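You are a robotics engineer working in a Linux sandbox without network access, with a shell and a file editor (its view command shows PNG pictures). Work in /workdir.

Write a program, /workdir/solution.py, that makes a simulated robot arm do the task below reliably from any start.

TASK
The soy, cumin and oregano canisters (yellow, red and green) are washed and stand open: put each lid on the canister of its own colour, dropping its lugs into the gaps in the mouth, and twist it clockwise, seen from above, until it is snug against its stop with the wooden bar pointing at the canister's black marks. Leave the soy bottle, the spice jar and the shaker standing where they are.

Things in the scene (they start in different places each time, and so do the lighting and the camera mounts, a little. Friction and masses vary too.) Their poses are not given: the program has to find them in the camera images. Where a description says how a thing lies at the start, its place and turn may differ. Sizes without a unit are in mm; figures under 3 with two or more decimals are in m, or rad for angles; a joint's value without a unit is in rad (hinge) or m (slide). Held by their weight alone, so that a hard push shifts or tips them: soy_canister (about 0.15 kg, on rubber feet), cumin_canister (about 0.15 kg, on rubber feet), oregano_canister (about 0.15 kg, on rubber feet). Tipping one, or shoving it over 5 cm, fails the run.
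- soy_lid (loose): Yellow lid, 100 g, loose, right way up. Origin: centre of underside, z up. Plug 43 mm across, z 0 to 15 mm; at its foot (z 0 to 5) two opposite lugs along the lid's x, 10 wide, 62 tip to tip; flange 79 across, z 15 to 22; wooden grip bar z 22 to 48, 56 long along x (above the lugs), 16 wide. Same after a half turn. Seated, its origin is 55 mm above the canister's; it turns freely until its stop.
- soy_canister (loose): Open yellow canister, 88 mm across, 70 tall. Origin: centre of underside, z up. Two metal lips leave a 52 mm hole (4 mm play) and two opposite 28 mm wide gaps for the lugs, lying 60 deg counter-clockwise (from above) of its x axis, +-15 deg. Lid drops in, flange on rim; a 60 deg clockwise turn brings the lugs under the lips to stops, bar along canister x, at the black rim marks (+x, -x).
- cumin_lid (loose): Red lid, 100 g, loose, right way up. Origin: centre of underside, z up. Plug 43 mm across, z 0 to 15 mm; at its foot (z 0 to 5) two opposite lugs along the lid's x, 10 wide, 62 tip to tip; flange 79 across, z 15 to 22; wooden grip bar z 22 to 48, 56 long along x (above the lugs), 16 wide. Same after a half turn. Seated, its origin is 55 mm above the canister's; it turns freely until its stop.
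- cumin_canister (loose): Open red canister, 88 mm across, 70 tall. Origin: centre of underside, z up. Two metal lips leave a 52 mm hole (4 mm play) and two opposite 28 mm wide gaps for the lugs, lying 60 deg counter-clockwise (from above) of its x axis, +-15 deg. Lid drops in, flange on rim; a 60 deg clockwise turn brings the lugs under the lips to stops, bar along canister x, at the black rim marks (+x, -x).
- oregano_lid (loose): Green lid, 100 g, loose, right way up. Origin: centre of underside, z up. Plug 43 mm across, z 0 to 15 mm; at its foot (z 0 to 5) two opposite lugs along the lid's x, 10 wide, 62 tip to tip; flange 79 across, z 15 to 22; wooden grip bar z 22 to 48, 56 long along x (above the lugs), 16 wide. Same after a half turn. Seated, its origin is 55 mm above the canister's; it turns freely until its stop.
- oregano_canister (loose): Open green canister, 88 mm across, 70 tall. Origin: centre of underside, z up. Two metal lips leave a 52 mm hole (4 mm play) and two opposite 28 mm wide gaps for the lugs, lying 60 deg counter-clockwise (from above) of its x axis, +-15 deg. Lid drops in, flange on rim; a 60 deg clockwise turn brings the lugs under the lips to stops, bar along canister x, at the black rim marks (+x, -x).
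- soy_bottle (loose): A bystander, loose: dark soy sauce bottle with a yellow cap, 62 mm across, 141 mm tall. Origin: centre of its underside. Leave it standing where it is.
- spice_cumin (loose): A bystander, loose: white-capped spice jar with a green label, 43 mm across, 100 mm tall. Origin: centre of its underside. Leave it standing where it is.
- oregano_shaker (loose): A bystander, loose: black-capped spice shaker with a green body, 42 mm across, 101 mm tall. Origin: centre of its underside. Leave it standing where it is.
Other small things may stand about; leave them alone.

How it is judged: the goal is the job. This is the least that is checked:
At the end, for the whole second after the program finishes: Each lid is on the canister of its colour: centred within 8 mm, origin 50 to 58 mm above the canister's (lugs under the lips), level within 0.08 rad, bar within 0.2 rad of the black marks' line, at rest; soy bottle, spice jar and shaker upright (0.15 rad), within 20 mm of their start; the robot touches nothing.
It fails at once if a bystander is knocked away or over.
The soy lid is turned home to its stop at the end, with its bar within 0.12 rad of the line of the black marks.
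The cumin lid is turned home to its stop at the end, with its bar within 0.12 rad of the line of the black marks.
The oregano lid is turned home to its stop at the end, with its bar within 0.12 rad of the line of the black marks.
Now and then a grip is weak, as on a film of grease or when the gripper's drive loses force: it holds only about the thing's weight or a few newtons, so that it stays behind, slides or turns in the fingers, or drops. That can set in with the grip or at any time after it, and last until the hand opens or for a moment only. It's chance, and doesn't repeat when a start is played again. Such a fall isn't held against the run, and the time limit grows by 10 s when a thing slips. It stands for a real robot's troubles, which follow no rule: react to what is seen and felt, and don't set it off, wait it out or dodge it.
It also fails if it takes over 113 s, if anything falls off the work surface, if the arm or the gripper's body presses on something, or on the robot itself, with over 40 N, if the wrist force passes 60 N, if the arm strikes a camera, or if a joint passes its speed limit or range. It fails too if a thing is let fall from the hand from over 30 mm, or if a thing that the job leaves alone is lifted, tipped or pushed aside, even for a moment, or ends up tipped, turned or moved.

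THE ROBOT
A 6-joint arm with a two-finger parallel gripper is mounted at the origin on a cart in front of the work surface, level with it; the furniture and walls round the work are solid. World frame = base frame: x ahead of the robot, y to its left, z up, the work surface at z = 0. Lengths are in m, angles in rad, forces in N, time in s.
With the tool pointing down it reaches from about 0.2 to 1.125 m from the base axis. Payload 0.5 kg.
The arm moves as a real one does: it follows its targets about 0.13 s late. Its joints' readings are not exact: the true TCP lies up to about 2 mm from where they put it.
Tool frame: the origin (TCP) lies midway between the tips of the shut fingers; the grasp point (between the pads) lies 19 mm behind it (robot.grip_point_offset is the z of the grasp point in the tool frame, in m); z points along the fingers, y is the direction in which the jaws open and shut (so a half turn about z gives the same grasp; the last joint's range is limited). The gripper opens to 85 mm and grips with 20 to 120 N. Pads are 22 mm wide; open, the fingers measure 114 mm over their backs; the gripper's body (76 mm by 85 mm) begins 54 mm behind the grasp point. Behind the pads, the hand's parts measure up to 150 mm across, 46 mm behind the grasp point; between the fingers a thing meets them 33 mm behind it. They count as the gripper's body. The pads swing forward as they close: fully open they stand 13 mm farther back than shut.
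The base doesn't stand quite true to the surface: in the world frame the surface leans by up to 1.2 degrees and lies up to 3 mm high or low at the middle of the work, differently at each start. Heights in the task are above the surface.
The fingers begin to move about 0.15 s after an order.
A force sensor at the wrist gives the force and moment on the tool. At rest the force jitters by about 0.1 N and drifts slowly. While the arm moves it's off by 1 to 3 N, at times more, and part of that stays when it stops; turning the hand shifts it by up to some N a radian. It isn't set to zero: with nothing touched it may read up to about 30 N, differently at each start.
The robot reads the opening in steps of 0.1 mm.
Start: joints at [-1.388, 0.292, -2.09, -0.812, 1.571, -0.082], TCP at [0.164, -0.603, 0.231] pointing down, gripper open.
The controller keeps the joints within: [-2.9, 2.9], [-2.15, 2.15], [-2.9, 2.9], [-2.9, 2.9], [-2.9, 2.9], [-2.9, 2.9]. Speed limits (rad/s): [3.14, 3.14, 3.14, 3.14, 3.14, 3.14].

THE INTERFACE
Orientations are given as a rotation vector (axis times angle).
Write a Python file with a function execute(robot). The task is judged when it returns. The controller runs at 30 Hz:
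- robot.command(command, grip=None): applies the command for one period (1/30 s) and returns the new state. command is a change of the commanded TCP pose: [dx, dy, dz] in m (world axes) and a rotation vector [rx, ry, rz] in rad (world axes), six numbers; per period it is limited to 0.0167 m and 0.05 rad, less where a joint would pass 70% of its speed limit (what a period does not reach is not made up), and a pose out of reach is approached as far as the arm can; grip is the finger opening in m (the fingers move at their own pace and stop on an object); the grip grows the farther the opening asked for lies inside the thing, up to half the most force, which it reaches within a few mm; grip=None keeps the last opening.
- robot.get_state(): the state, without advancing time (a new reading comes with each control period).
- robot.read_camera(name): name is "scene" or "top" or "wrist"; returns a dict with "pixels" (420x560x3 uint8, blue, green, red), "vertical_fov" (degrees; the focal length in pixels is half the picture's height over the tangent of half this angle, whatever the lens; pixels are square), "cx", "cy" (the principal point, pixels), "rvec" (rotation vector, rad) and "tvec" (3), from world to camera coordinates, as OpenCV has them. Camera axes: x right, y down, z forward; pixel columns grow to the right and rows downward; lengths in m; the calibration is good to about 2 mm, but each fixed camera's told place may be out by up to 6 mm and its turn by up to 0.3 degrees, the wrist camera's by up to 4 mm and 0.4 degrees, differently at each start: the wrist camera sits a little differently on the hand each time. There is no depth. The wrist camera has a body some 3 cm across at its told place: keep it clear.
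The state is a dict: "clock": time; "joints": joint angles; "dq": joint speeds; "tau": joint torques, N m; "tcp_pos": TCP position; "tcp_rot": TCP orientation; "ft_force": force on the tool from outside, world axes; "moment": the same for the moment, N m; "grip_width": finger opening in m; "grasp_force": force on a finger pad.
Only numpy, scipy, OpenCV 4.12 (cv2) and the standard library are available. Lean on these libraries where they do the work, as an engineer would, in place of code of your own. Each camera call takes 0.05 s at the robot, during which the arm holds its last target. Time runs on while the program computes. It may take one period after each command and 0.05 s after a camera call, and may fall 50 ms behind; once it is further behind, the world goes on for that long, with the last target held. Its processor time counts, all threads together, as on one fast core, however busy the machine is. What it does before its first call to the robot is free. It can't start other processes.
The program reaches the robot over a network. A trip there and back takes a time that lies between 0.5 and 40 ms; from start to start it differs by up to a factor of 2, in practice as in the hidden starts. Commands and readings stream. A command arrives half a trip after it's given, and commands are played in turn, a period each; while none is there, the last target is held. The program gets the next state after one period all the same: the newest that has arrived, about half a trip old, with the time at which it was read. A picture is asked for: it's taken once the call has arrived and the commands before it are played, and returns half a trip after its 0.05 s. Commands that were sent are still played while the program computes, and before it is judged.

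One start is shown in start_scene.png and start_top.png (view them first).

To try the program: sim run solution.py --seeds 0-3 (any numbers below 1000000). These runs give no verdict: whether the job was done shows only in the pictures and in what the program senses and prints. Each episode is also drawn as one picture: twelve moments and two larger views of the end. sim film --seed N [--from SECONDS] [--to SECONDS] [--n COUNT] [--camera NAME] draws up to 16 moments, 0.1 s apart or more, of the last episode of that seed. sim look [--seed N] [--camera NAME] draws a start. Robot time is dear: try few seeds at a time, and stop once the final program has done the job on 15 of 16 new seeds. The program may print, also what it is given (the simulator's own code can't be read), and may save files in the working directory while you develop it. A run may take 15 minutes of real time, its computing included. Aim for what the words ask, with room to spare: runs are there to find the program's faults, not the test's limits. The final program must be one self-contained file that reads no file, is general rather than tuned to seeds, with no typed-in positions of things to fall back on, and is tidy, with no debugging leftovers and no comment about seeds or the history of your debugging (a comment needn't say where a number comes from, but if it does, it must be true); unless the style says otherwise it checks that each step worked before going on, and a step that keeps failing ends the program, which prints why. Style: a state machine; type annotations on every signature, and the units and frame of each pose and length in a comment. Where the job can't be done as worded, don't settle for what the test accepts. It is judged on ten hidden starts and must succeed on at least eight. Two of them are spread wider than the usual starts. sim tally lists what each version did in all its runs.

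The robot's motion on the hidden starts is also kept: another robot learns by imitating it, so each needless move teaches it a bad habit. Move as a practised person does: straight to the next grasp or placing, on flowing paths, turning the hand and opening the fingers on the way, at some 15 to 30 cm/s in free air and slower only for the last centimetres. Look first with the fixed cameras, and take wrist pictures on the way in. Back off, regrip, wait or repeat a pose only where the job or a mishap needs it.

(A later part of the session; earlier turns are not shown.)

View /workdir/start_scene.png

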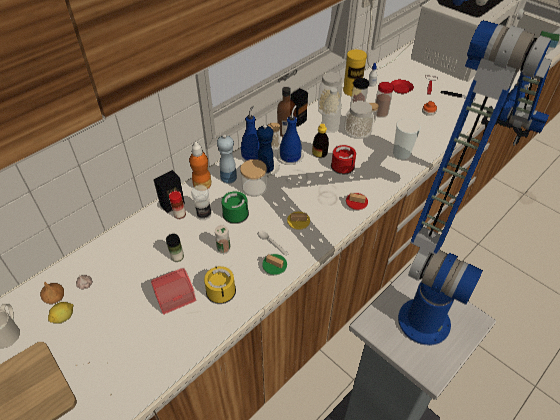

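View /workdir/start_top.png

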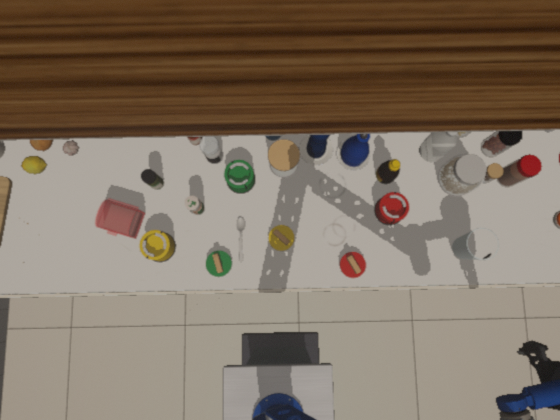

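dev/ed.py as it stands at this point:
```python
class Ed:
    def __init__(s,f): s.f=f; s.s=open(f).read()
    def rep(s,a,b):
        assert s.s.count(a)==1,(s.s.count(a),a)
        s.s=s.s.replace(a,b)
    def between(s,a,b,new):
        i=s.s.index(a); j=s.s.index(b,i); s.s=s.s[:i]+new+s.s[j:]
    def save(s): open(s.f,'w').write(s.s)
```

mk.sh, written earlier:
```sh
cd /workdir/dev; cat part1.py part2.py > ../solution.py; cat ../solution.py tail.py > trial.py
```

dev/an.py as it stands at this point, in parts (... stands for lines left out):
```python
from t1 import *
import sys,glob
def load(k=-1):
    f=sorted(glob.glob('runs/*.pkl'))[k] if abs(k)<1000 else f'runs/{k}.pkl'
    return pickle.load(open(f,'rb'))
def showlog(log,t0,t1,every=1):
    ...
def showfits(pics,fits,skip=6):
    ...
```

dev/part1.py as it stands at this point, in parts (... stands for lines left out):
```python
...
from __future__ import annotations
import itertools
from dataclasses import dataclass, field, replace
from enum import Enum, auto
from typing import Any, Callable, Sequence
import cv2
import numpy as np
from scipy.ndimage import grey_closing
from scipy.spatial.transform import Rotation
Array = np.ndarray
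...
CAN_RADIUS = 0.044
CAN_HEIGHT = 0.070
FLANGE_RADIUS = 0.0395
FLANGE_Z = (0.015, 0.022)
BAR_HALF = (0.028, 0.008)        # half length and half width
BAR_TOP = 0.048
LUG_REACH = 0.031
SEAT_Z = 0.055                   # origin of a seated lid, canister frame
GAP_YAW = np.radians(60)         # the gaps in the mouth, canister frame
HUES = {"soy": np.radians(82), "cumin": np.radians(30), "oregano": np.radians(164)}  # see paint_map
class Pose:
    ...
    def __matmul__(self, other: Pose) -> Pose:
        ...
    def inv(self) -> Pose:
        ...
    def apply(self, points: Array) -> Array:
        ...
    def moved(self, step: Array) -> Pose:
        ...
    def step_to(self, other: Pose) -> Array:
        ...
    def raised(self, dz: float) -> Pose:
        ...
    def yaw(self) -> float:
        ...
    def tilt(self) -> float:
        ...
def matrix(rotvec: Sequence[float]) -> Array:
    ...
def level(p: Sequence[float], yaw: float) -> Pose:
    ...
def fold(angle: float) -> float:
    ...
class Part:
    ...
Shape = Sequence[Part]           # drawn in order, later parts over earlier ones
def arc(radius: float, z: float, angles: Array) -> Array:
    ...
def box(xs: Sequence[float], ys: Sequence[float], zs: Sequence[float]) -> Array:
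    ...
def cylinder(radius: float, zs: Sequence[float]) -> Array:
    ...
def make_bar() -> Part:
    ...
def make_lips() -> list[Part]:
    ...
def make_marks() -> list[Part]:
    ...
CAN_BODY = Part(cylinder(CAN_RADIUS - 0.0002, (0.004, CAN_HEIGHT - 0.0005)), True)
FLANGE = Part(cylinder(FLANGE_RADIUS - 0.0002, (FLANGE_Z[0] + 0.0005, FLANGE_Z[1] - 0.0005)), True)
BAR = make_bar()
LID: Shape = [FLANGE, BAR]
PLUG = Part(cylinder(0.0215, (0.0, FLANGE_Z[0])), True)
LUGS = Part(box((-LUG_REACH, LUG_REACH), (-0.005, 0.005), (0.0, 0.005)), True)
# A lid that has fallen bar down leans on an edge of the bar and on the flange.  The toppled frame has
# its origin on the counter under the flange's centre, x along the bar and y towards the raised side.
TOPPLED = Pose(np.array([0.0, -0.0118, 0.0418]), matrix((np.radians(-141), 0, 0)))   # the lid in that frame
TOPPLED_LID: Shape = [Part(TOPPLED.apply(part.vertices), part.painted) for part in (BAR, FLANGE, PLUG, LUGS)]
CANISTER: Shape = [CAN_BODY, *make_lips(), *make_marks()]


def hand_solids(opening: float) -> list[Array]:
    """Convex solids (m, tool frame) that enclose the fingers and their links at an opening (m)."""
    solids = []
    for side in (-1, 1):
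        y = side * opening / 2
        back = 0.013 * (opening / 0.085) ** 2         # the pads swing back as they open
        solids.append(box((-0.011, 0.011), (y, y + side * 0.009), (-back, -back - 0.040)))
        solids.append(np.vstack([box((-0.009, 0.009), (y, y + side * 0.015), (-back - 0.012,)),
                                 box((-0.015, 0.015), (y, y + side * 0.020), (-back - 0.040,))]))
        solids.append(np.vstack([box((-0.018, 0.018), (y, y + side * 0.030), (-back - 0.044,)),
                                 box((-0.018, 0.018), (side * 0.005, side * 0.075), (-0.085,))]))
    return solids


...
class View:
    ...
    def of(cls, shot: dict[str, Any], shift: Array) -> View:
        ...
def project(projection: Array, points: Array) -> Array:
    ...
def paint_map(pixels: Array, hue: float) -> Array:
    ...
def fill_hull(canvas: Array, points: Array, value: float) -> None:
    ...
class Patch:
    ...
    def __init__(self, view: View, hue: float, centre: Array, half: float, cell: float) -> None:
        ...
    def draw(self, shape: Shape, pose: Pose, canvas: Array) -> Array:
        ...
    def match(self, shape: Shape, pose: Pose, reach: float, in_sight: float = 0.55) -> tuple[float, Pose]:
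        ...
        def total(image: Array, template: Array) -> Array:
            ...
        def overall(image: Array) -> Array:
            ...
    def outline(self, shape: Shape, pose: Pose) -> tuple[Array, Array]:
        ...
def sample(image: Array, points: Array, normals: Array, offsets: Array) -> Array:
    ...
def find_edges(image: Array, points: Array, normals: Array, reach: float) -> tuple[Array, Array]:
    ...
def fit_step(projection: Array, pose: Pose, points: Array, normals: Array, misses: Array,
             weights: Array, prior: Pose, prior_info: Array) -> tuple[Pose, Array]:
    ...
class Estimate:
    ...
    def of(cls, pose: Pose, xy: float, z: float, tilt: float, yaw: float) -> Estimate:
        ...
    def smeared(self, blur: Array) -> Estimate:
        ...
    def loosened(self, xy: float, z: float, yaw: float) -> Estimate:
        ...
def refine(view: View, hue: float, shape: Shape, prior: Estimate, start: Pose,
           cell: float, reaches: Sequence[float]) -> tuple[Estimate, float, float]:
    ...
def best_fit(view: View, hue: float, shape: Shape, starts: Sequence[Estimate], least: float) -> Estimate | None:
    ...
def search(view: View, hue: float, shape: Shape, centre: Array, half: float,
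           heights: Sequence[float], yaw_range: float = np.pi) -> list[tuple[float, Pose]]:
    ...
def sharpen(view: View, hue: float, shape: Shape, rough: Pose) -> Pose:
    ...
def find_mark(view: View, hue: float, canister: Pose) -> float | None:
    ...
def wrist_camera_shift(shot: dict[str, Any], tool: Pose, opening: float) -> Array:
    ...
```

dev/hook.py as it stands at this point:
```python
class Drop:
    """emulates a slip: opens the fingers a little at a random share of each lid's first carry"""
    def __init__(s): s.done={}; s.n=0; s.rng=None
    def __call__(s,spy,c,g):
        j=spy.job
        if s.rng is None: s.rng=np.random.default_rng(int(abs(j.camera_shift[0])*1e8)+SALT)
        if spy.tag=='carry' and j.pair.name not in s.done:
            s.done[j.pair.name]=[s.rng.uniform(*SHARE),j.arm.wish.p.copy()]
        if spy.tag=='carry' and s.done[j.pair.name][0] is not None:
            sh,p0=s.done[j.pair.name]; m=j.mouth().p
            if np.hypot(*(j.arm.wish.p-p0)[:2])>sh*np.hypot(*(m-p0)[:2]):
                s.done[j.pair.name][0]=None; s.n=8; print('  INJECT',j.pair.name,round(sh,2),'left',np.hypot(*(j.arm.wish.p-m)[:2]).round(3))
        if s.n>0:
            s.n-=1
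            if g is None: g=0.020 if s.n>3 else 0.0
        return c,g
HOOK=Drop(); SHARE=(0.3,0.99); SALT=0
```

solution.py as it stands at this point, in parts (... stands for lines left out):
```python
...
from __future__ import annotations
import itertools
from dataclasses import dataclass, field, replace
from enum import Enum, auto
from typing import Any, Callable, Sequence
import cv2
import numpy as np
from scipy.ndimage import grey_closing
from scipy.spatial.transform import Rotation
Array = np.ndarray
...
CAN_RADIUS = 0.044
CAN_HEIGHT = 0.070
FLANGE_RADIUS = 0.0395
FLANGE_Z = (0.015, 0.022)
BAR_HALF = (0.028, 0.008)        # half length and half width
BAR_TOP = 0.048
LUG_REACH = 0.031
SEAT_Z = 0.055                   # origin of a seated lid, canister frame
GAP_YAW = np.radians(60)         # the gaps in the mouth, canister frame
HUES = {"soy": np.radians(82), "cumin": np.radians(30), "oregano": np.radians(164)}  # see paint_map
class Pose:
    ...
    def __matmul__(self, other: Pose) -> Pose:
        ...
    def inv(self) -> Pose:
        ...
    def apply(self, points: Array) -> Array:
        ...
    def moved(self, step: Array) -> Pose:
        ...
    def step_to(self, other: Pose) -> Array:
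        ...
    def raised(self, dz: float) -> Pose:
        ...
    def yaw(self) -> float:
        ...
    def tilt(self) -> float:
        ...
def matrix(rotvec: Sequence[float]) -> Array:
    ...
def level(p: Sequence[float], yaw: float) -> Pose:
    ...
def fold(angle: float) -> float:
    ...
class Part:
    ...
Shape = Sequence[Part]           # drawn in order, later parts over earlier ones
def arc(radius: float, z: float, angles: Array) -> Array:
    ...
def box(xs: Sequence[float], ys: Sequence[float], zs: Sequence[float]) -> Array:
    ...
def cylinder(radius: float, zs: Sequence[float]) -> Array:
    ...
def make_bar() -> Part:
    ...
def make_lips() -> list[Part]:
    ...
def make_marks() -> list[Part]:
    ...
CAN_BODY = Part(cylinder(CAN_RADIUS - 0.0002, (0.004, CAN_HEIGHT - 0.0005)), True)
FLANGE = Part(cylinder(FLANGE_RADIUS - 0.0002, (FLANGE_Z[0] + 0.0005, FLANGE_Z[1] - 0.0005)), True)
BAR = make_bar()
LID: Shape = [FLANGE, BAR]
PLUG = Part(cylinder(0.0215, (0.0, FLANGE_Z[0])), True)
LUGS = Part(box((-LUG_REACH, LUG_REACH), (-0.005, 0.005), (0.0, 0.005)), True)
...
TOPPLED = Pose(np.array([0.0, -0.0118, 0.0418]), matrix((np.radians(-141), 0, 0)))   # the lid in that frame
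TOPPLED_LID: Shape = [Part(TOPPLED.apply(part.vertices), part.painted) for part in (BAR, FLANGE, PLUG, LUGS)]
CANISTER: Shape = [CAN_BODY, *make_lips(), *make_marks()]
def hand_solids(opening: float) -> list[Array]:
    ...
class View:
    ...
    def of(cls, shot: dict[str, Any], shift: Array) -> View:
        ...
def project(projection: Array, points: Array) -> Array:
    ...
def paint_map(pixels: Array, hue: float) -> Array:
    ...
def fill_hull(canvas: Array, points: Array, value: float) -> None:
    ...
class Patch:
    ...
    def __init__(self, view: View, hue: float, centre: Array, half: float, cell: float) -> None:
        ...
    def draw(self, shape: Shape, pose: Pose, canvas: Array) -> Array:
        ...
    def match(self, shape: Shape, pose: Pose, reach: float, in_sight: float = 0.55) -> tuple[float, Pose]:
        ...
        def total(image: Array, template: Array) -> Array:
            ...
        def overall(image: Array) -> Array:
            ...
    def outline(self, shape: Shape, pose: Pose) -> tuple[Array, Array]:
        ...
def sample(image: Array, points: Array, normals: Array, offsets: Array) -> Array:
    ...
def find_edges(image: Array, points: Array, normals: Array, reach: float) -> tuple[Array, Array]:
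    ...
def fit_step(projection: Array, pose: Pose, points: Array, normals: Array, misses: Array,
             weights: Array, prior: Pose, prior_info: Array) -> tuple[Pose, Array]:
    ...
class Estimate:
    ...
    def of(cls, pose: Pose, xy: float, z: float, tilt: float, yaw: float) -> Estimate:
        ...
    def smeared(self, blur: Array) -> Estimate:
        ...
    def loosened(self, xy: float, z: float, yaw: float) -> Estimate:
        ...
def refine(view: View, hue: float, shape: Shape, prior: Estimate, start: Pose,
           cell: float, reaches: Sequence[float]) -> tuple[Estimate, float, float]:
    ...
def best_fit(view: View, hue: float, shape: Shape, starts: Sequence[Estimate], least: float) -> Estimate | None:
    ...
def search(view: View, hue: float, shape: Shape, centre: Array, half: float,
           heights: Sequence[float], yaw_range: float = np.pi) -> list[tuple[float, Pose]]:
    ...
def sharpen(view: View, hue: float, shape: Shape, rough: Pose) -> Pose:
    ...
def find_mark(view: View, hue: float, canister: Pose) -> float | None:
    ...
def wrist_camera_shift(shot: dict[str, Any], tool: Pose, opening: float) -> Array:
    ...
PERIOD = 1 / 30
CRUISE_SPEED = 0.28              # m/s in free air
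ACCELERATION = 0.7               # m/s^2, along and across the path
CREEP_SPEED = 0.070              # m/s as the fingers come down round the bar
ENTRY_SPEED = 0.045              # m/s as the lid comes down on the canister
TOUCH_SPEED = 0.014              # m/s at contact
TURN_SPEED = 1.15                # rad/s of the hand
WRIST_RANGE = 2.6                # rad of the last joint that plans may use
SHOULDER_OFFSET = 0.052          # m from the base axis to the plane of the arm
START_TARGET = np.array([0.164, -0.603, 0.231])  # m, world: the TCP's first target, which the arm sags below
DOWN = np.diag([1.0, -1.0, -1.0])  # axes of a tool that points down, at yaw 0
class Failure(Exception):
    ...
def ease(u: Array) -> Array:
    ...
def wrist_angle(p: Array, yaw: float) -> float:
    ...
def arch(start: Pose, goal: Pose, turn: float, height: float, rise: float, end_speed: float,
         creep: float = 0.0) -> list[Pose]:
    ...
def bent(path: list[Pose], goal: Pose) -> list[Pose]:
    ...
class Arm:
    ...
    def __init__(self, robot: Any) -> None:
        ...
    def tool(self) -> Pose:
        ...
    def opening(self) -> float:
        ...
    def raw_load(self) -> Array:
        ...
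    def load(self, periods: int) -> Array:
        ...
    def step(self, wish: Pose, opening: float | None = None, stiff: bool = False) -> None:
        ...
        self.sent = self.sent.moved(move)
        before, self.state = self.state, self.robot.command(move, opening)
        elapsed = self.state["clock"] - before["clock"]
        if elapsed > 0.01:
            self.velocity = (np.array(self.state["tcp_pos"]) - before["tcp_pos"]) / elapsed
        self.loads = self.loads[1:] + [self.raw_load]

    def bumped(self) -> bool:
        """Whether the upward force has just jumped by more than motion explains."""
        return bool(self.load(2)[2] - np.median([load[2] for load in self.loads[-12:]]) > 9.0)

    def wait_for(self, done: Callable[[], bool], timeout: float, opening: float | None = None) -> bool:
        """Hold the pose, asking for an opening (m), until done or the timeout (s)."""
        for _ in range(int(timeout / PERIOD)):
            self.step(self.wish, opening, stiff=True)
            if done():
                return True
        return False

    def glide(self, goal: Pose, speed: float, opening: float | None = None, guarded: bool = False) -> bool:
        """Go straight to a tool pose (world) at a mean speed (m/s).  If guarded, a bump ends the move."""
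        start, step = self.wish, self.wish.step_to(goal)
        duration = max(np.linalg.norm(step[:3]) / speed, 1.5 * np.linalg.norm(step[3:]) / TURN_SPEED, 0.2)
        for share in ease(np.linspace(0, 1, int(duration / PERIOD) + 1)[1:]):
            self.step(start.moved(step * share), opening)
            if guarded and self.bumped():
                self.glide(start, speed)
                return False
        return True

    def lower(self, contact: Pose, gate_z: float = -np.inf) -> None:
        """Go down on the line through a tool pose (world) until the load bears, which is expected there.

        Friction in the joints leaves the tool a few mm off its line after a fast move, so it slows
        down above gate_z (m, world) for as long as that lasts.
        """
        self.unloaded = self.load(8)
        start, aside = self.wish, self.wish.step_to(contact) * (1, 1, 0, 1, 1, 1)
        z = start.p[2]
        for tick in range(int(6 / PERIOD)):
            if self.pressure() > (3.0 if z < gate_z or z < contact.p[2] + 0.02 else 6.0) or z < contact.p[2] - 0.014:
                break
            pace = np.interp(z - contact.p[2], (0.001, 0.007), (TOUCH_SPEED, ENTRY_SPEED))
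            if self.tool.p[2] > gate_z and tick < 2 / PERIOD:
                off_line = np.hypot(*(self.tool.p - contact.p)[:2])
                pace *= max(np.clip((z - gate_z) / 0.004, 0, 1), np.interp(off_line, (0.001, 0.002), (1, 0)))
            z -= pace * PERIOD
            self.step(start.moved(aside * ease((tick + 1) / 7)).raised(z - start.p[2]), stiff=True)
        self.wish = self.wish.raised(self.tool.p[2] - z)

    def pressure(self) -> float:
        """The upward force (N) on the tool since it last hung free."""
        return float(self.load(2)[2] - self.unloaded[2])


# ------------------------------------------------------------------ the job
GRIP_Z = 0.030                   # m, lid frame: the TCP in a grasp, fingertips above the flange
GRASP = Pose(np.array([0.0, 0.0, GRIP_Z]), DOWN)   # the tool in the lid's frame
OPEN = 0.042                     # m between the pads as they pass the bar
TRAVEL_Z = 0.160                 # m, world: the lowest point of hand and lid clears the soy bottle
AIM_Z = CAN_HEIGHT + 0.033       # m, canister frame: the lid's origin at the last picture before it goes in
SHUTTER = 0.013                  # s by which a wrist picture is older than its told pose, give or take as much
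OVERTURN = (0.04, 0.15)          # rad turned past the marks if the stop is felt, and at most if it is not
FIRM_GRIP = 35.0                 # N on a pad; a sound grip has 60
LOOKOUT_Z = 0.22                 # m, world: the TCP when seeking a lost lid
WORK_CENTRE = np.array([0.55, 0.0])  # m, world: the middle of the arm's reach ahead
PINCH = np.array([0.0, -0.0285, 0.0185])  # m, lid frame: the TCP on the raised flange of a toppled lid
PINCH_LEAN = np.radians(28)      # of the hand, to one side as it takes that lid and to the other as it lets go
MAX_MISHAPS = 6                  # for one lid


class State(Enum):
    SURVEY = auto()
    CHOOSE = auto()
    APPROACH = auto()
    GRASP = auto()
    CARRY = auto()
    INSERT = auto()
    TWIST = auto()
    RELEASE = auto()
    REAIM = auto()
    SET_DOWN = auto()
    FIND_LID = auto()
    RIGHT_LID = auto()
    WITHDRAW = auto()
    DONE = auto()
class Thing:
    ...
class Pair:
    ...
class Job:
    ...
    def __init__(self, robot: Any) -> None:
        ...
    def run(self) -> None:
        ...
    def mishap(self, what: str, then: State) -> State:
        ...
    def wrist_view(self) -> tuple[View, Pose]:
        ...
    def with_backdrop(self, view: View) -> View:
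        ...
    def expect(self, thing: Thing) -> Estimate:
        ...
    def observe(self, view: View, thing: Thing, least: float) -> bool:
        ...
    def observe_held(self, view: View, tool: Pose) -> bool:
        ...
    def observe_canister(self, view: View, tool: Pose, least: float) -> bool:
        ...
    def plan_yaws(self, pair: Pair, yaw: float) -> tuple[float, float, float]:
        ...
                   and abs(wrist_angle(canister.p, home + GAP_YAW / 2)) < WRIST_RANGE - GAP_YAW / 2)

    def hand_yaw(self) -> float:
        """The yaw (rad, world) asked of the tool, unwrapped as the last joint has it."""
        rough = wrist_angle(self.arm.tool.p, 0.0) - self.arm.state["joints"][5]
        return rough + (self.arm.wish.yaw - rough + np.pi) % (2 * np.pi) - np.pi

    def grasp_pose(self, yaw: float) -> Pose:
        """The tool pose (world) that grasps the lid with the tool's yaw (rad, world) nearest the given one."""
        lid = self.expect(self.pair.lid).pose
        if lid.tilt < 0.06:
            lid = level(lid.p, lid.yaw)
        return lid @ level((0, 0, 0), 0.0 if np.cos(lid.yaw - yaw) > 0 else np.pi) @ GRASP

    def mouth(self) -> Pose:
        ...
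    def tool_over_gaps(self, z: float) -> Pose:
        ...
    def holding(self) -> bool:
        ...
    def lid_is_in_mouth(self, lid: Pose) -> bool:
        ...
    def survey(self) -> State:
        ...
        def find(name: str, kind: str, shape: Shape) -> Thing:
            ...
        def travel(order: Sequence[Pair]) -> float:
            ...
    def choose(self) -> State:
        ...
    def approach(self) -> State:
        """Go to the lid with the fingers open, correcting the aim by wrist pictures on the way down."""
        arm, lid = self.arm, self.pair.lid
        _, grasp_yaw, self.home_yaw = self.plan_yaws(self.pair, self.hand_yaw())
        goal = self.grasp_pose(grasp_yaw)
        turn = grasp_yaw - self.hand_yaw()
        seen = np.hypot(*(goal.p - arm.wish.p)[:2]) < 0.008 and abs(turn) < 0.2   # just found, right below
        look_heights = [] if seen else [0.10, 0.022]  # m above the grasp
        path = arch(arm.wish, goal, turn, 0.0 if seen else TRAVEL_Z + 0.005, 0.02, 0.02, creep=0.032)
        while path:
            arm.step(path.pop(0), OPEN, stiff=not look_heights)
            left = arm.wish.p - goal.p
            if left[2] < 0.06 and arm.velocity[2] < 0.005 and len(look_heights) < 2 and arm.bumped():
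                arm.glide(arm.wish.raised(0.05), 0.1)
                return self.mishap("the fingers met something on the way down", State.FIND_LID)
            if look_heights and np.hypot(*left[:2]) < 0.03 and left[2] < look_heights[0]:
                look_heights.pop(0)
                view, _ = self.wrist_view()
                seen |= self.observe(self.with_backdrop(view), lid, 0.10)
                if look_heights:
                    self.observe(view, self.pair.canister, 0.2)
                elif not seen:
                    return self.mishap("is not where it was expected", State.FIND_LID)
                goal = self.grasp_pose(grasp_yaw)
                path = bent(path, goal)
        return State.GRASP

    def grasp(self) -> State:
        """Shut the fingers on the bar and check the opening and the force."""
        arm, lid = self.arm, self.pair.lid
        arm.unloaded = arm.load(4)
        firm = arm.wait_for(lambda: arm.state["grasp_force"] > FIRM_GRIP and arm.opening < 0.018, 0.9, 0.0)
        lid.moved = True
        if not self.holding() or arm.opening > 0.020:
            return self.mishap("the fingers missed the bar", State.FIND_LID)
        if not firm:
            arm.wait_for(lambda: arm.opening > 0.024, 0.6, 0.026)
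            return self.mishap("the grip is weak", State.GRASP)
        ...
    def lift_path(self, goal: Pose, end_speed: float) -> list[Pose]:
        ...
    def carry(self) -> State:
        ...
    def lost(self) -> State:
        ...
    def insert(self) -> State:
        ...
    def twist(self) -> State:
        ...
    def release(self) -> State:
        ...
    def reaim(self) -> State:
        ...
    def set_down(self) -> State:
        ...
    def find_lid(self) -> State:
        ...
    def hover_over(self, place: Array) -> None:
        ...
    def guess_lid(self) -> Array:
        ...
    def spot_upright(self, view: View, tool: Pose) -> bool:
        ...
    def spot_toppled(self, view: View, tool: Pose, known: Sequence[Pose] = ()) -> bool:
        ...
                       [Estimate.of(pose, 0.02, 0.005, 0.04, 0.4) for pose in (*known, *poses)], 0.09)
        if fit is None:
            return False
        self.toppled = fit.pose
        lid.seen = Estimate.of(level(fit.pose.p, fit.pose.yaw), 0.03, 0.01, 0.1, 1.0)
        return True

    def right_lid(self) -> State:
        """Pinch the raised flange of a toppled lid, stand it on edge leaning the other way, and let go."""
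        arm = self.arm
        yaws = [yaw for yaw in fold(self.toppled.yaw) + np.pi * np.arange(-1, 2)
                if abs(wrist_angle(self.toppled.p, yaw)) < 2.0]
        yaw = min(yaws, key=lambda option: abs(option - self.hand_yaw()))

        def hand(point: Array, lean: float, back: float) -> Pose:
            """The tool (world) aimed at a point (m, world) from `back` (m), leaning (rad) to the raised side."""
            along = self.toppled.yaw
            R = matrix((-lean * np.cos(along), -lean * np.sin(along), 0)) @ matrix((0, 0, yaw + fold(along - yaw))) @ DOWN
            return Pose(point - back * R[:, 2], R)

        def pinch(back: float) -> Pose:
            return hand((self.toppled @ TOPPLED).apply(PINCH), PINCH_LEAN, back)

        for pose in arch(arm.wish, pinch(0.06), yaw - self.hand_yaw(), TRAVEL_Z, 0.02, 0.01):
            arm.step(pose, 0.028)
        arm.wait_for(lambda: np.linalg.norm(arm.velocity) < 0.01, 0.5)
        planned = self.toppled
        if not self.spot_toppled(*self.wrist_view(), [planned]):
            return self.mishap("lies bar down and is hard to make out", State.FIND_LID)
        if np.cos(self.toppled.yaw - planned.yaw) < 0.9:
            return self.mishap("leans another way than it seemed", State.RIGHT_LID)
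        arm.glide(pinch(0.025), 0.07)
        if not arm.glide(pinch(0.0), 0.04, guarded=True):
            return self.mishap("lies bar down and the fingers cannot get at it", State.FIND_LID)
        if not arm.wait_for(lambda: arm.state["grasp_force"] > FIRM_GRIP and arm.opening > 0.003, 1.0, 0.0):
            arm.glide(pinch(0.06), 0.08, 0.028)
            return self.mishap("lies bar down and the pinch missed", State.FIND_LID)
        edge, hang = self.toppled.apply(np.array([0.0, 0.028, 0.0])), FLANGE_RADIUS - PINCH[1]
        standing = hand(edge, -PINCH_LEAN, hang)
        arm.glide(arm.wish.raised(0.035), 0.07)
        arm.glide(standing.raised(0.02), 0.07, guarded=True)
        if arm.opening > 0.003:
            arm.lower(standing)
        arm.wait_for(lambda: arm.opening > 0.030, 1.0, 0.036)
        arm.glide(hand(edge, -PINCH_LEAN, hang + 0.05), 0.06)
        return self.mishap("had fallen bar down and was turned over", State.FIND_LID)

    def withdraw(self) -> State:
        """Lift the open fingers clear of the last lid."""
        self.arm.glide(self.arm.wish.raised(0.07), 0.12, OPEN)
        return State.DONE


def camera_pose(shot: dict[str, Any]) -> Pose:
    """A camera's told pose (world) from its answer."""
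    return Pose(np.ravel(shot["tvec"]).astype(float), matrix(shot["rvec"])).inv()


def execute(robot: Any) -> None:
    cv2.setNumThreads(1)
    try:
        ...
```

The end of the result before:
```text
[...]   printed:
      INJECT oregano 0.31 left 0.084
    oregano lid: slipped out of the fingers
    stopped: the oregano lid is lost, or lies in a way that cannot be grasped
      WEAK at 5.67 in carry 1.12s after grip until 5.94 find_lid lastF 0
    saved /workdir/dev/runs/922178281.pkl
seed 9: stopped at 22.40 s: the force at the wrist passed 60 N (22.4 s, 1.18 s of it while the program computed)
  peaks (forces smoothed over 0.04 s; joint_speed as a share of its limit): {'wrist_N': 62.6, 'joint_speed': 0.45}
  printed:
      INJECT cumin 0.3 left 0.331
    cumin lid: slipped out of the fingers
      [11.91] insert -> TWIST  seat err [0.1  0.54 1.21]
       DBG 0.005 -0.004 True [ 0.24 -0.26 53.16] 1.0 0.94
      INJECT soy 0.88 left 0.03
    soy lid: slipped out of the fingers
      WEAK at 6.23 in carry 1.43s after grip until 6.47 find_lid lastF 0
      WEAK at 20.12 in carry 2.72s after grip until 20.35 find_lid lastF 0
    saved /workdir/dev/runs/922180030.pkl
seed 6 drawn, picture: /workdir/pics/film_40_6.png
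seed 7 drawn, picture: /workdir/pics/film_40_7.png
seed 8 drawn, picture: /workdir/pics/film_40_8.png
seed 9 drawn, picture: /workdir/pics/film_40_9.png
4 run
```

```bash
cd /workdir/dev; python3 -c "
from an import *
ims=[]
log,pics,fits=load(922180105);w=[p['pixels'] for p in pics if p['tag'] in('find_lid','right_lid')];ims+=w[:3]
for f in fits:
    if f['n']==4 and f['share']>.8: print(f['pic'],f['p']*1000,f['R'][:,0],f['R'][:,2],f['share'])
t=[p['state']['clock'] for p in pics if p['tag']=='right_lid'][0];showlog(log,t,t+2,2)
log,pics,fits=load(922178281);w=[p['pixels'] for p in pics if p['tag']=='find_lid'];ims+=[w[0],w[-2],w[-1]]
print([(f['pic'],f['n'],round(f['share'],2),round(f['length'],2)) for f in fits if f['tag']=='find_lid' and f['share']>.5])
log,pics,fits=load(922180030);ims+=[p['pixels'] for p in pics[-3:]];print([p['tag'] for p in pics[-3:]]);showlog(log,21.7,23)
for f in fits[-14:]:
    if f['share']>.7: print(f['pic'],f['n'],f['p']*1000,f['R'][:,0],f['R'][:,2],f['share'])
sheet(ims,3)
"; cd ..; sim film --seed 7 --from 8 --to 14 --n 12; sim film --seed 9 --from 20 --to 22.4 --n 8
```

View /workdir/dev/o.png

```text
5 [ 640.24 -128.48   -5.14] [ 0.38 -0.92  0.01] [-0.03 -0.    1.  ] 0.8920863309352518
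6 [ 636.14 -122.69   -4.68] [ 0.38 -0.93  0.01] [-0.03 -0.01  1.  ] 0.9057971014492754
6 [ 636.39 -122.7    -4.24] [ 0.37 -0.93  0.  ] [-0.03 -0.01  1.  ] 0.9029850746268657
7 [ 636.99 -122.78   -3.85] [ 0.37 -0.93  0.01] [-0.03 -0.01  1.  ] 0.9205298013245033
8 [ 636.46 -122.82   -4.68] [ 0.37 -0.93  0.01] [-0.03 -0.01  1.  ] 0.9090909090909091
8 [ 636.44 -122.83   -4.6 ] [ 0.37 -0.93  0.01] [-0.03 -0.01  1.  ] 0.9014084507042254
9 [ 636.95 -122.75   -3.9 ] [ 0.37 -0.93  0.01] [-0.03 -0.01  1.  ] 0.9150326797385621
10 [ 636.42 -122.75   -4.71] [ 0.37 -0.93  0.  ] [-0.03 -0.01  1.  ] 0.9300699300699301
10 [ 636.41 -122.76   -4.64] [ 0.37 -0.93  0.  ] [-0.03 -0.01  1.  ] 0.9071428571428571
11 [ 637.07 -122.73   -3.83] [ 0.37 -0.93  0.01] [-0.03 -0.01  1.  ] 0.9215686274509803
12 [ 636.55 -122.78   -4.6 ] [ 0.37 -0.93  0.01] [-0.03 -0.01  1.  ] 0.9230769230769231
12 [ 636.47 -122.78   -4.58] [ 0.37 -0.93  0.  ] [-0.03 -0.01  1.  ] 0.900709219858156
13 [ 636.88 -122.74   -3.98] [ 0.37 -0.93  0.01] [-0.03 -0.01  1.  ] 0.9215686274509803
14 [ 636.4  -122.71   -4.73] [ 0.37 -0.93  0.  ] [-0.03 -0.01  1.  ] 0.9236111111111112
14 [ 636.42 -122.78   -4.62] [ 0.37 -0.93  0.  ] [-0.03 -0.01  1.  ] 0.9078014184397163
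15 [ 636.93 -122.74   -3.96] [ 0.37 -0.93  0.01] [-0.03 -0.01  1.  ] 0.9144736842105263
16 [ 636.46 -122.75   -4.69] [ 0.37 -0.93  0.  ] [-0.03 -0.01  1.  ] 0.9295774647887324
16 [ 636.51 -122.77   -4.55] [ 0.37 -0.93  0.  ] [-0.03 -0.01  1.  ] 0.900709219858156
10.95 right_l [ 685.97 -108.73   94.15] [0.77 0.73 0.83] yaw -67.4/-67.6 [ 1.35 -4.21  0.23] Mz 0.008 w 27.9 F 0
11.02 right_l [ 686.18 -108.77   94.2 ] [2.77 0.77 3.63] yaw -67.4/-67.6 [ 1.5  -3.66  0.11] Mz 0.019 w 27.9 F 0
11.08 right_l [ 687.16 -108.93   94.38] [6.77 0.75 8.52] yaw -67.4/-67.7 [ 1.69 -3.94  0.26] Mz 0.015 w 27.9 F 0
11.15 right_l [ 686.75 -108.86   92.48] [10.09  0.98 12.39] yaw -67.4/-67.8 [ 1.47 -4.13  0.52] Mz 0.021 w 27.9 F 0
11.22 right_l [ 683.15 -108.29   87.42] [10.35  1.72 13.32] yaw -67.4/-67.8 [-0.02 -4.62  0.63] Mz 0.007 w 27.9 F 0
11.28 right_l [ 678.22 -108.02   80.84] [ 8.87  2.14 12.1 ] yaw -67.5/-67.9 [ 0.84 -4.16  0.57] Mz 0.005 w 27.9 F 0
11.35 right_l [ 673.78 -109.4    75.02] [ 6.91  0.88 10.12] yaw -67.5/-68.0 [-1.36 -9.61  8.63] Mz 0.143 w 27.9 F 0
11.42 right_l [ 671.65 -111.65   71.74] [ 5.72 -1.34  8.3 ] yaw -67.7/-68.0 [ -1.64 -11.61  10.28] Mz 0.141 w 27.9 F 0
11.48 right_l [ 670.17 -113.04   69.58] [ 4.33 -2.68  6.33] yaw -67.8/-68.0 [ -1.02 -11.78  10.65] Mz 0.161 w 27.9 F 0
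11.55 right_l [ 669.39 -113.72   68.48] [ 3.52 -3.39  5.15] yaw -67.9/-68.0 [ -1.16 -11.81  10.15] Mz 0.137 w 27.9 F 0
11.62 right_l [ 669.17 -113.93   68.09] [ 3.25 -3.61  4.68] yaw -67.9/-68.0 [ -0.61 -11.36   9.61] Mz 0.134 w 27.9 F 0
11.68 find_li [ 669.11 -113.98   67.99] [ 3.19 -3.67  4.56] yaw -67.9/-68.0 [ -0.4 -11.3   9.9] Mz 0.110 w 27.9 F 0
11.75 find_li [ 668.54 -114.14   67.61] [ 2.61 -3.82  4.17] yaw -68.0/-68.0 [ -1.15 -14.61  13.36] Mz 0.190 w 27.9 F 0
11.82 find_li [ 667.43 -114.53   67.1 ] [ 1.51 -4.22  3.67] yaw -68.0/-68.0 [ -5.78 -18.12  16.98] Mz 0.260 w 29.3 F 0
11.88 find_li [ 665.49 -116.55   66.46] [-0.43 -6.23  3.03] yaw -68.1/-68.0 [ -9.77 -24.65  12.33] Mz 0.283 w 38.6 F 0
11.95 find_li [ 665.56 -117.63   66.5 ] [-0.37 -7.32  3.07] yaw -68.3/-68.0 [ -2.45 -23.1   14.74] Mz 0.226 w 41.9 F 0
12.02 find_li [ 665.7  -117.88   66.69] [-0.23 -7.57  3.26] yaw -68.3/-68.0 [ -6.6  -23.26  17.47] Mz 0.244 w 41.9 F 0
12.08 find_li [ 665.79 -118.05   66.7 ] [-0.14 -7.74  3.27] yaw -68.3/-68.0 [ -5.15 -23.31  14.37] Mz 0.238 w 41.9 F 0
12.15 find_li [ 665.79 -118.09   66.71] [-0.14 -7.77  3.28] yaw -68.3/-68.0 [ -4.88 -23.23  14.24] Mz 0.218 w 41.9 F 0
12.22 find_li [ 665.79 -118.1    66.71] [-0.14 -7.78  3.28] yaw -68.3/-68.0 [ -4.77 -23.27  14.42] Mz 0.235 w 41.9 F 0
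12.28 find_li [ 665.79 -118.1    66.71] [-0.14 -7.78  3.28] yaw -68.3/-68.0 [ -4.76 -23.2   14.27] Mz 0.216 w 41.9 F 0
12.66 right_l [ 665.78 -118.11   66.69] [-0.15 -7.8   1.74] yaw -68.3/-68.0 [ -4.31 -20.06  14.17] Mz 0.199 w 41.9 F 0
12.72 right_l [ 665.74 -118.19   66.67] [-0.19 -7.87 -2.78] yaw -68.3/-68.0 [ -2.28 -17.15  13.92] Mz 0.164 w 42.0 F 0
12.79 right_l [ 664.14 -116.42   65.75] [ -1.78  -6.1  -11.23] yaw -68.2/-68.0 [-3.47 -6.22  7.9 ] Mz -0.151 w 36.1 F 0
[]
['approach', 'carry', 'find_lid']
21.73 approac [463.74 -89.58 111.14] [ 1.41 -0.08 11.71] yaw 78.3/79.1 [-2.76 -1.51 -4.07] Mz -0.021 w 42.0 F 0
21.76 approac [463.75 -89.58 108.3 ] [ 1.42 -0.06 11.16] yaw 78.6/79.2 [-3.53 -1.6  -3.54] Mz -0.007 w 42.0 F 0
21.79 approac [463.73 -89.57 105.62] [ 1.4  -0.04 10.78] yaw 78.8/79.2 [-2.53 -1.03 -2.74] Mz -0.010 w 42.0 F 0
21.82 approac [463.61 -89.53 103.03] [ 1.27  0.02 10.49] yaw 79.0/79.2 [-2.5  -1.18 -2.18] Mz -0.026 w 42.0 F 0
21.86 approac [463.36 -89.46 100.47] [ 1.03  0.1  10.23] yaw 79.1/79.2 [-3.05 -1.36 -2.88] Mz -0.005 w 42.0 F 0
21.89 approac [463.05 -89.36  97.94] [ 0.71  0.22 10.  ] yaw 79.2/79.2 [-2.11 -1.24 -2.68] Mz -0.021 w 42.0 F 0
21.93 approac [462.75 -89.21  95.43] [0.42 0.38 9.78] yaw 79.3/79.2 [-3.23 -0.65 -3.1 ] Mz -0.005 w 42.0 F 0
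21.96 approac [462.53 -89.12  92.94] [0.2  0.47 9.43] yaw 79.3/79.2 [-3.49 -1.45 -2.79] Mz -0.015 w 42.0 F 0
21.99 approac [462.4  -89.22  90.49] [0.07 0.37 8.88] yaw 79.3/79.2 [-3.44 -1.34 -2.51] Mz -0.005 w 42.0 F 0
22.02 approac [462.38 -89.41  88.12] [0.05 0.18 8.18] yaw 79.3/79.2 [-2.6  -1.66 -2.6 ] Mz -0.028 w 42.0 F 0
22.06 approac [462.43 -89.6   85.86] [ 0.09 -0.01  7.37] yaw 79.3/79.2 [-3.15 -1.76 -3.02] Mz -0.012 w 42.0 F 0
22.09 approac [462.49 -89.73  83.78] [ 0.15 -0.14  6.51] yaw 79.3/79.2 [-3.17 -1.43 -3.53] Mz -0.010 w 42.0 F 0
22.12 approac [462.49 -89.78  81.89] [ 0.16 -0.18  5.62] yaw 79.3/79.2 [-2.54 -1.4  -3.44] Mz -0.010 w 42.0 F 0
22.16 approac [462.41 -89.75  80.21] [ 0.08 -0.16  4.71] yaw 79.3/79.2 [-2.8  -1.36 -2.92] Mz -0.017 w 42.0 F 0
22.19 grasp   [462.26 -89.71  78.75] [-0.07 -0.11  3.25] yaw 79.3/79.2 [-3.36 -1.21 -3.11] Mz -0.014 w 42.0 F 0
22.23 grasp   [462.08 -89.65  77.55] [-0.26 -0.05  2.05] yaw 79.3/79.2 [-2.91 -1.34 -3.88] Mz -0.017 w 42.0 F 0
22.26 grasp   [462.36 -89.74  77.27] [ 0.02 -0.15  1.77] yaw 79.3/79.2 [-8.3   0.07 13.03] Mz -0.021 w 42.0 F 8
22.29 grasp   [462.78 -89.88  77.35] [ 0.44 -0.28  1.85] yaw 79.3/79.2 [-7.35 -0.61 10.  ] Mz -0.016 w 42.0 F 7
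22.32 grasp   [462.91 -89.95  77.43] [ 0.58 -0.36  1.94] yaw 79.3/79.2 [-10.56  -0.31  18.15] Mz -0.008 w 40.7 F 11
22.36 grasp   [463.36 -90.1   77.86] [ 1.03 -0.51  2.36] yaw 79.3/79.2 [-16.32   1.64  35.97] Mz -0.027 w 36.2 F 19
22.39 grasp   [461.69 -89.84  77.87] [-0.65 -0.25  2.37] yaw 79.3/79.2 [-39.82   6.8   77.05] Mz -0.008 w 31.6 F 40
8 2 [566.5  269.66 105.47] [0.82 0.58 0.  ] [-0. -0.  1.] 1.0
8 9 [566.24 270.99  -5.16] [-0.91  0.42 -0.  ] [0. 0. 1.] 0.9117647058823529
9 1 [566.05 271.46  49.91] [ 0.89 -0.46  0.  ] [0. 0. 1.] 1.0
9 1 [565.82 271.7   -3.25] [ 0.89 -0.46 -0.  ] [0. 0. 1.] 0.9411764705882353
10 2 [476.66 174.57  -4.04] [-0.44  0.9  -0.  ] [0.01 0.   1.  ] 1.0
11 2 [476.87 175.18  -3.03] [-0.44  0.9  -0.  ] [0.01 0.01 1.  ] 1.0
12 2 [470.67  14.5  160.65] [ 0.77  0.64 -0.  ] [0. 0. 1.] 1.0
12 9 [462.07 -85.92   0.49] [0.97 0.26 0.  ] [-0. -0.  1.] 0.9896907216494846
13 2 [463.31 -87.34  56.4 ] [ 0.18  0.98 -0.  ] [0.01 0.   1.  ] 0.9337349397590361
13 2 [462.63 -90.29  51.63] [ 0.19  0.98 -0.08] [0.03 0.08 1.  ] 0.9490445859872612
13 2 [463.47 -87.21  56.67] [ 0.18  0.98 -0.  ] [0. 0. 1.] 0.9470198675496688
13 2 [463.34 -87.89  55.2 ] [ 0.18  0.98 -0.02] [0.01 0.02 1.  ] 0.912751677852349
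13 2 [463.5  -87.46  55.63] [ 0.18  0.98 -0.  ] [0. 0. 1.] 0.8922155688622755
13 2 [462.33 -89.59  45.5 ] [ 0.19  0.98 -0.02] [0.04 0.01 1.  ] 1.0
picture: /workdir/pics/part_0_7.png
picture: /workdir/pics/part_1_9.png
```

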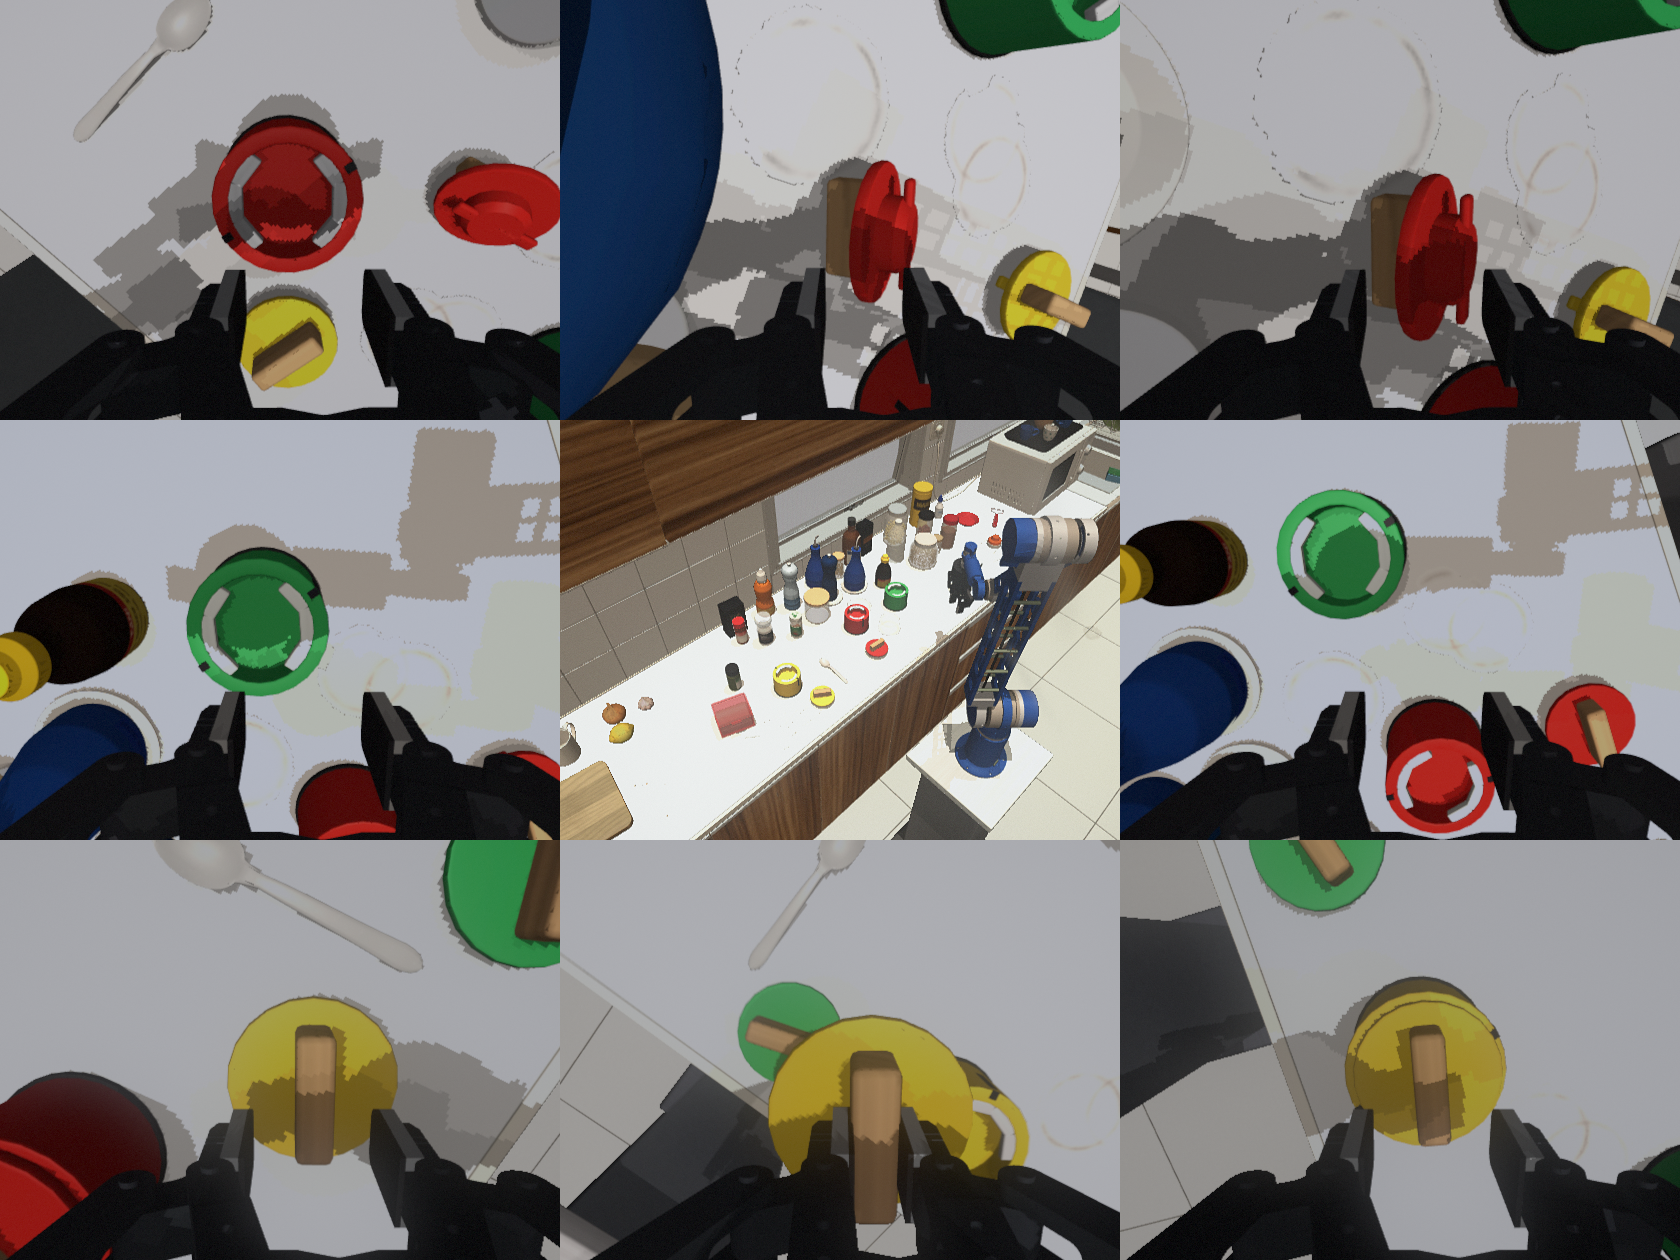

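```bash
cd /workdir/dev; python3 - <<'E'
from an import *
a=[];b=[]
for f in sorted(glob.glob('runs/*.pkl'))[3:]:
    log,pics,fits=pickle.load(open(f,'rb'));F=np.array([l['ft_force'] for l in log]);T=[l['tag'] for l in log]
    for i in range(1,len(log)):
        if T[i]=='insert' and T[i-1]=='carry':
            j=i
            while j<len(T) and T[j]=='insert': j+=1
            if j-i>12: a.append(max(F[k-1:k+1,2].mean()-F[i-8:i,2].mean() for k in range(i,j-6)))
    b+= [np.linalg.norm(F[k-1:k+1].mean(0)-np.median(F[k-11:k+1],0)) for k in range(12,len(T)) if T[k]=='approach' and T[k-12]=='approach']
print(np.sort(a)[-10:],len(a),np.sort(b)[-10:])
E
python3 - <<'E'
from ed import Ed
e=Ed('part2.py')
e.between("    def bumped","    def wait_for",'''    def bumped(self) -> bool:
        """Whether the force on the tool has just jumped by more than motion explains."""
        return bool(np.linalg.norm((self.load(2) - np.median(self.loads[-12:], axis=0))[:3]) > 8.0)

''')
e.rep("if self.pressure() > (3.0 if z < gate_z or z < contact.p[2] + 0.02 else 6.0) or z <","if self.load(2)[2] - self.unloaded[2] > 3.2 or z <")
e.between("    def pressure(","\n# ------------------------------------------------------------------ the job","")
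e.rep('''            if guarded and self.bumped():
                self.glide(start, speed)
                return False
''','''            if guarded and self.bumped():
                self.glide(self.tool.raised(0.05), 0.1)
                return False
''')
e.rep("If guarded, a bump ends the move.","If guarded, back off from a bump.")
e.rep('''        turn = grasp_yaw - self.hand_yaw()
        seen =''','''        turn = grasp_yaw - self.hand_yaw()
        seen =''')
e.rep('''                path = bent(path, goal)
        return State.GRASP
''','''                path = bent(path, goal)
        if self.lies_on_something():
            self.feel_for_flange()
        return State.GRASP

    def feel_for_flange(self) -> None:
        """Touch the flange with the open fingertips to learn its height, and rise to the grasp."""
        arm, lid = self.arm, self.pair.lid
        depth = GRIP_Z - FLANGE_Z[1] + pad_setback(OPEN)
        arm.lower(arm.wish.raised(-depth - UNSURE_Z))
        grasp = arm.wish.raised(depth)
        lid.seen = replace(lid.seen, pose=lid.seen.pose.raised((grasp @ GRASP.inv()).p[2] - lid.seen.pose.p[2]))
        arm.glide(grasp, 0.03)
''')
e.rep('''        lid = self.expect(self.pair.lid).pose
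        if lid.tilt < 0.06:
            lid = level(lid.p, lid.yaw)
''','''        lid = self.expect(self.pair.lid).pose
        if lid.tilt < 0.06:
            lid = level(lid.p, lid.yaw)
        if self.lies_on_something():
            lid = lid.raised(UNSURE_Z)
''')
e.rep('''    def grasp_pose(self''','''    def lies_on_something(self) -> bool:
        """Whether the lid has fallen on or against something, where pictures tell its height poorly."""
        lid = self.expect(self.pair.lid).pose
        return self.pair.lid.moved and (lid.tilt > 0.1 or lid.p[2] > self.mouth().p[2] + 0.02)

    def grasp_pose(self''')
e.rep("PINCH = np","UNSURE_Z = 0.008                 # m by which the hand stops short of a lid whose height is unsure\nPINCH = np")
e.rep("PINCH_LEAN = np.radians(28)      # of the hand, to one side as it takes that lid and to the other as it lets go","LEAN = np.radians(28)            # of the hand, to one side as it takes that lid and to the other as it lets go")
e.between("    def right_lid(","    def withdraw",'''    def right_lid(self) -> State:
        """Pinch the raised flange of a toppled lid, stand it on edge leaning the other way, and let go.

        The hand leans as little as it can towards the back of the counter, where tall things stand.
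        """
        arm, planned = self.arm, self.toppled
        raised_side = planned.R[0, 1]                 # > 0: it faces the back
        lean = LEAN * (1 - 0.5 * max(raised_side, 0.0))
        swing = -fold(planned.yaw) if raised_side < 0 else 0.0    # rad: makes the other way a sideways one
        facing = wrist_angle(planned.p, 0.0) - swing / 2
        yaw = facing + fold(planned.yaw - facing)

        def hand(point: Array, lean: float, back: float, swing: float = 0.0) -> Pose:
            """The tool (world) aimed at a point (m, world) from `back` (m), leaning (rad) to the raised side."""
            along = self.toppled.yaw
            R = matrix((0, 0, along + swing)) @ matrix((-lean, 0, 0)) @ matrix((0, 0, yaw + fold(along - yaw) - along))
            return Pose(point + back * R[:, 2], R @ DOWN)

        def pinch(back: float) -> Pose:
            return hand((self.toppled @ TOPPLED).apply(PINCH), lean, back)

        for pose in arch(arm.wish, pinch(0.06), yaw - self.hand_yaw(), TRAVEL_Z, 0.02, 0.01):
            arm.step(pose, 0.028)
            if arm.bumped():
                arm.glide(arm.tool.raised(0.05), 0.1)
                raise Failure(f"the {self.pair.name} lid lies bar down, and there is no room to turn it over")
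        arm.wait_for(lambda: np.linalg.norm(arm.velocity) < 0.01, 0.5)
        if not self.spot_toppled(*self.wrist_view(), [planned]):
            return self.mishap("lies bar down and is hard to make out", State.FIND_LID)
        if np.cos(self.toppled.yaw - planned.yaw) < 0.9:
            return self.mishap("leans another way than it seemed", State.RIGHT_LID)
        if not arm.glide(pinch(0.0), 0.04, guarded=True):
            return self.mishap("lies bar down and the fingers cannot get at it", State.FIND_LID)
        if not arm.wait_for(lambda: arm.state["grasp_force"] > FIRM_GRIP and arm.opening > 0.003, 1.0, 0.0):
            arm.glide(pinch(0.06), 0.08, 0.028)
            return self.mishap("lies bar down and the pinch missed", State.FIND_LID)
        hang = FLANGE_RADIUS - PINCH[1]               # m from the TCP to the flange's far edge
        edge = (self.toppled @ level((0, 0, 0), swing)).apply(np.array([0.0, 0.028, 0.0]))
        standing = hand(edge, -LEAN, hang, swing)
        arm.glide(arm.wish.raised(0.04), 0.07)
        if not arm.glide(standing.raised(0.022), 0.07, guarded=True):
            raise Failure(f"there is no room to turn the {self.pair.name} lid over")
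        if arm.opening > 0.003:
            arm.lower(standing.raised(0.004))
        arm.wait_for(lambda: arm.opening > 0.030, 1.0, 0.036)
        arm.glide(hand(edge, -LEAN, hang + 0.05, swing), 0.06)
        return self.mishap("had fallen bar down and was turned over", State.FIND_LID)

''')
e.save()
e=Ed('part1.py')
e.rep("        back = 0.013 * (opening / 0.085) ** 2         # the pads swing back as they open\n","        back = pad_setback(opening)\n")
e.rep("def hand_solids(",'''def pad_setback(opening: float) -> float:
    """How far (m) the pads have swung back from the TCP at an opening (m)."""
    return 0.013 * (opening / 0.085) ** 2


def hand_solids(''')
e.save()
E
sed -i "s/SHARE=(0.3,0.99)/SHARE=(0.3,0.99)/" hook.py; sh mk.sh; cd ..; for s in 7-7 9-11; do sim run dev/drop.py --seeds $s | grep -v "home, bar\|drawn\|until.*lastF 0"; done
```

```text
[1.09 1.14 1.17 1.21 1.26 1.29 1.44 1.45 2.59 2.92] 59 [3.05 3.07 3.1  3.11 3.2  3.24 3.29 3.34 3.49 3.52]
seed 7: ran (36.83 s, 2.85 s of it while the program computed)
  peaks (forces smoothed over 0.04 s; joint_speed as a share of its limit): {'wrist_N': 11.79, 'joint_speed': 0.35}
  printed:
      INJECT cumin 0.82 left 0.052
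    cumin lid: slipped out of the fingers
    cumin lid: lies bar down and the fingers cannot get at it
    cumin lid: lies bar down and the fingers cannot get at it
    cumin lid: lies bar down and the fingers cannot get at it
    cumin lid: lies bar down and the fingers cannot get at it
    cumin lid: lies bar down and the fingers cannot get at it
    stopped: the cumin lid keeps failing; last: lies bar down and the fingers cannot get at it
    saved /workdir/dev/runs/922208285.pkl
1 run
seed 9: ran (51.29 s, 1.48 s of it while the program computed)
  peaks (forces smoothed over 0.04 s; joint_speed as a share of its limit): {'wrist_N': 13.43, 'joint_speed': 0.5}
  printed:
      INJECT cumin 0.3 left 0.331
    cumin lid: slipped out of the fingers
      [12.94] insert -> TWIST  seat err [-0.13  0.05  1.93]
       DBG -0.002 -0.004 True [ 0.49  0.04 54.44] 1.0 0.93
      INJECT soy 0.88 left 0.03
    soy lid: slipped out of the fingers
    soy lid: stopped short of its seat
      [27.04] insert -> REAIM  seat err [ 0.68 -0.04 12.35]
      [30.50] insert -> TWIST  seat err [-0.02 -0.4   3.18]
       DBG 0.593 0.543 False [-2.69  1.56 51.99] 0.99 0.95
    soy lid: is 0.59 rad short of its stop
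       DBG 0.007 -0.016 False [-4.2  -0.69 51.65] 0.97 0.98
      INJECT oregano 0.48 left 0.19
    oregano lid: slipped out of the fingers
      [46.20] insert -> TWIST  seat err [0.07 0.71 2.77]
       DBG -0.009 -0.012 False [ 0.56 -0.09 56.11] 1.0 0.98
    all three lids are home
      WEAK at 25.45 in reaim 0.90s after grip until 25.55 reaim lastF 7
    saved /workdir/dev/runs/922222105.pkl
seed 10: ran (38.06 s, 3.08 s of it while the program computed)
  peaks (forces smoothed over 0.04 s; joint_speed as a share of its limit): {'wrist_N': 17.17, 'joint_speed': 0.35}
  printed:
      INJECT cumin 0.79 left 0.06
    cumin lid: slipped out of the fingers
    cumin lid: lies bar down and the fingers cannot get at it
    cumin lid: lies bar down and the fingers cannot get at it
    cumin lid: lies bar down and the fingers cannot get at it
    cumin lid: lies bar down and the fingers cannot get at it
    cumin lid: lies bar down and the fingers cannot get at it
    stopped: the cumin lid keeps failing; last: lies bar down and the fingers cannot get at it
    saved /workdir/dev/runs/922216085.pkl
seed 11: ran (39.36 s, 3.58 s of it while the program computed)
  peaks (forces smoothed over 0.04 s; joint_speed as a share of its limit): {'wrist_N': 3.48, 'joint_speed': 0.36}
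  printed:
      INJECT oregano 0.71 left 0.151
    oregano lid: slipped out of the fingers
    oregano lid: lies bar down and is hard to make out
    oregano lid: lies bar down and is hard to make out
    oregano lid: leans another way than it seemed
    oregano lid: lies bar down and is hard to make out
    oregano lid: lies bar down and is hard to make out
    stopped: the oregano lid keeps failing; last: leans another way than it seemed
    saved /workdir/dev/runs/922217516.pkl
3 run
```

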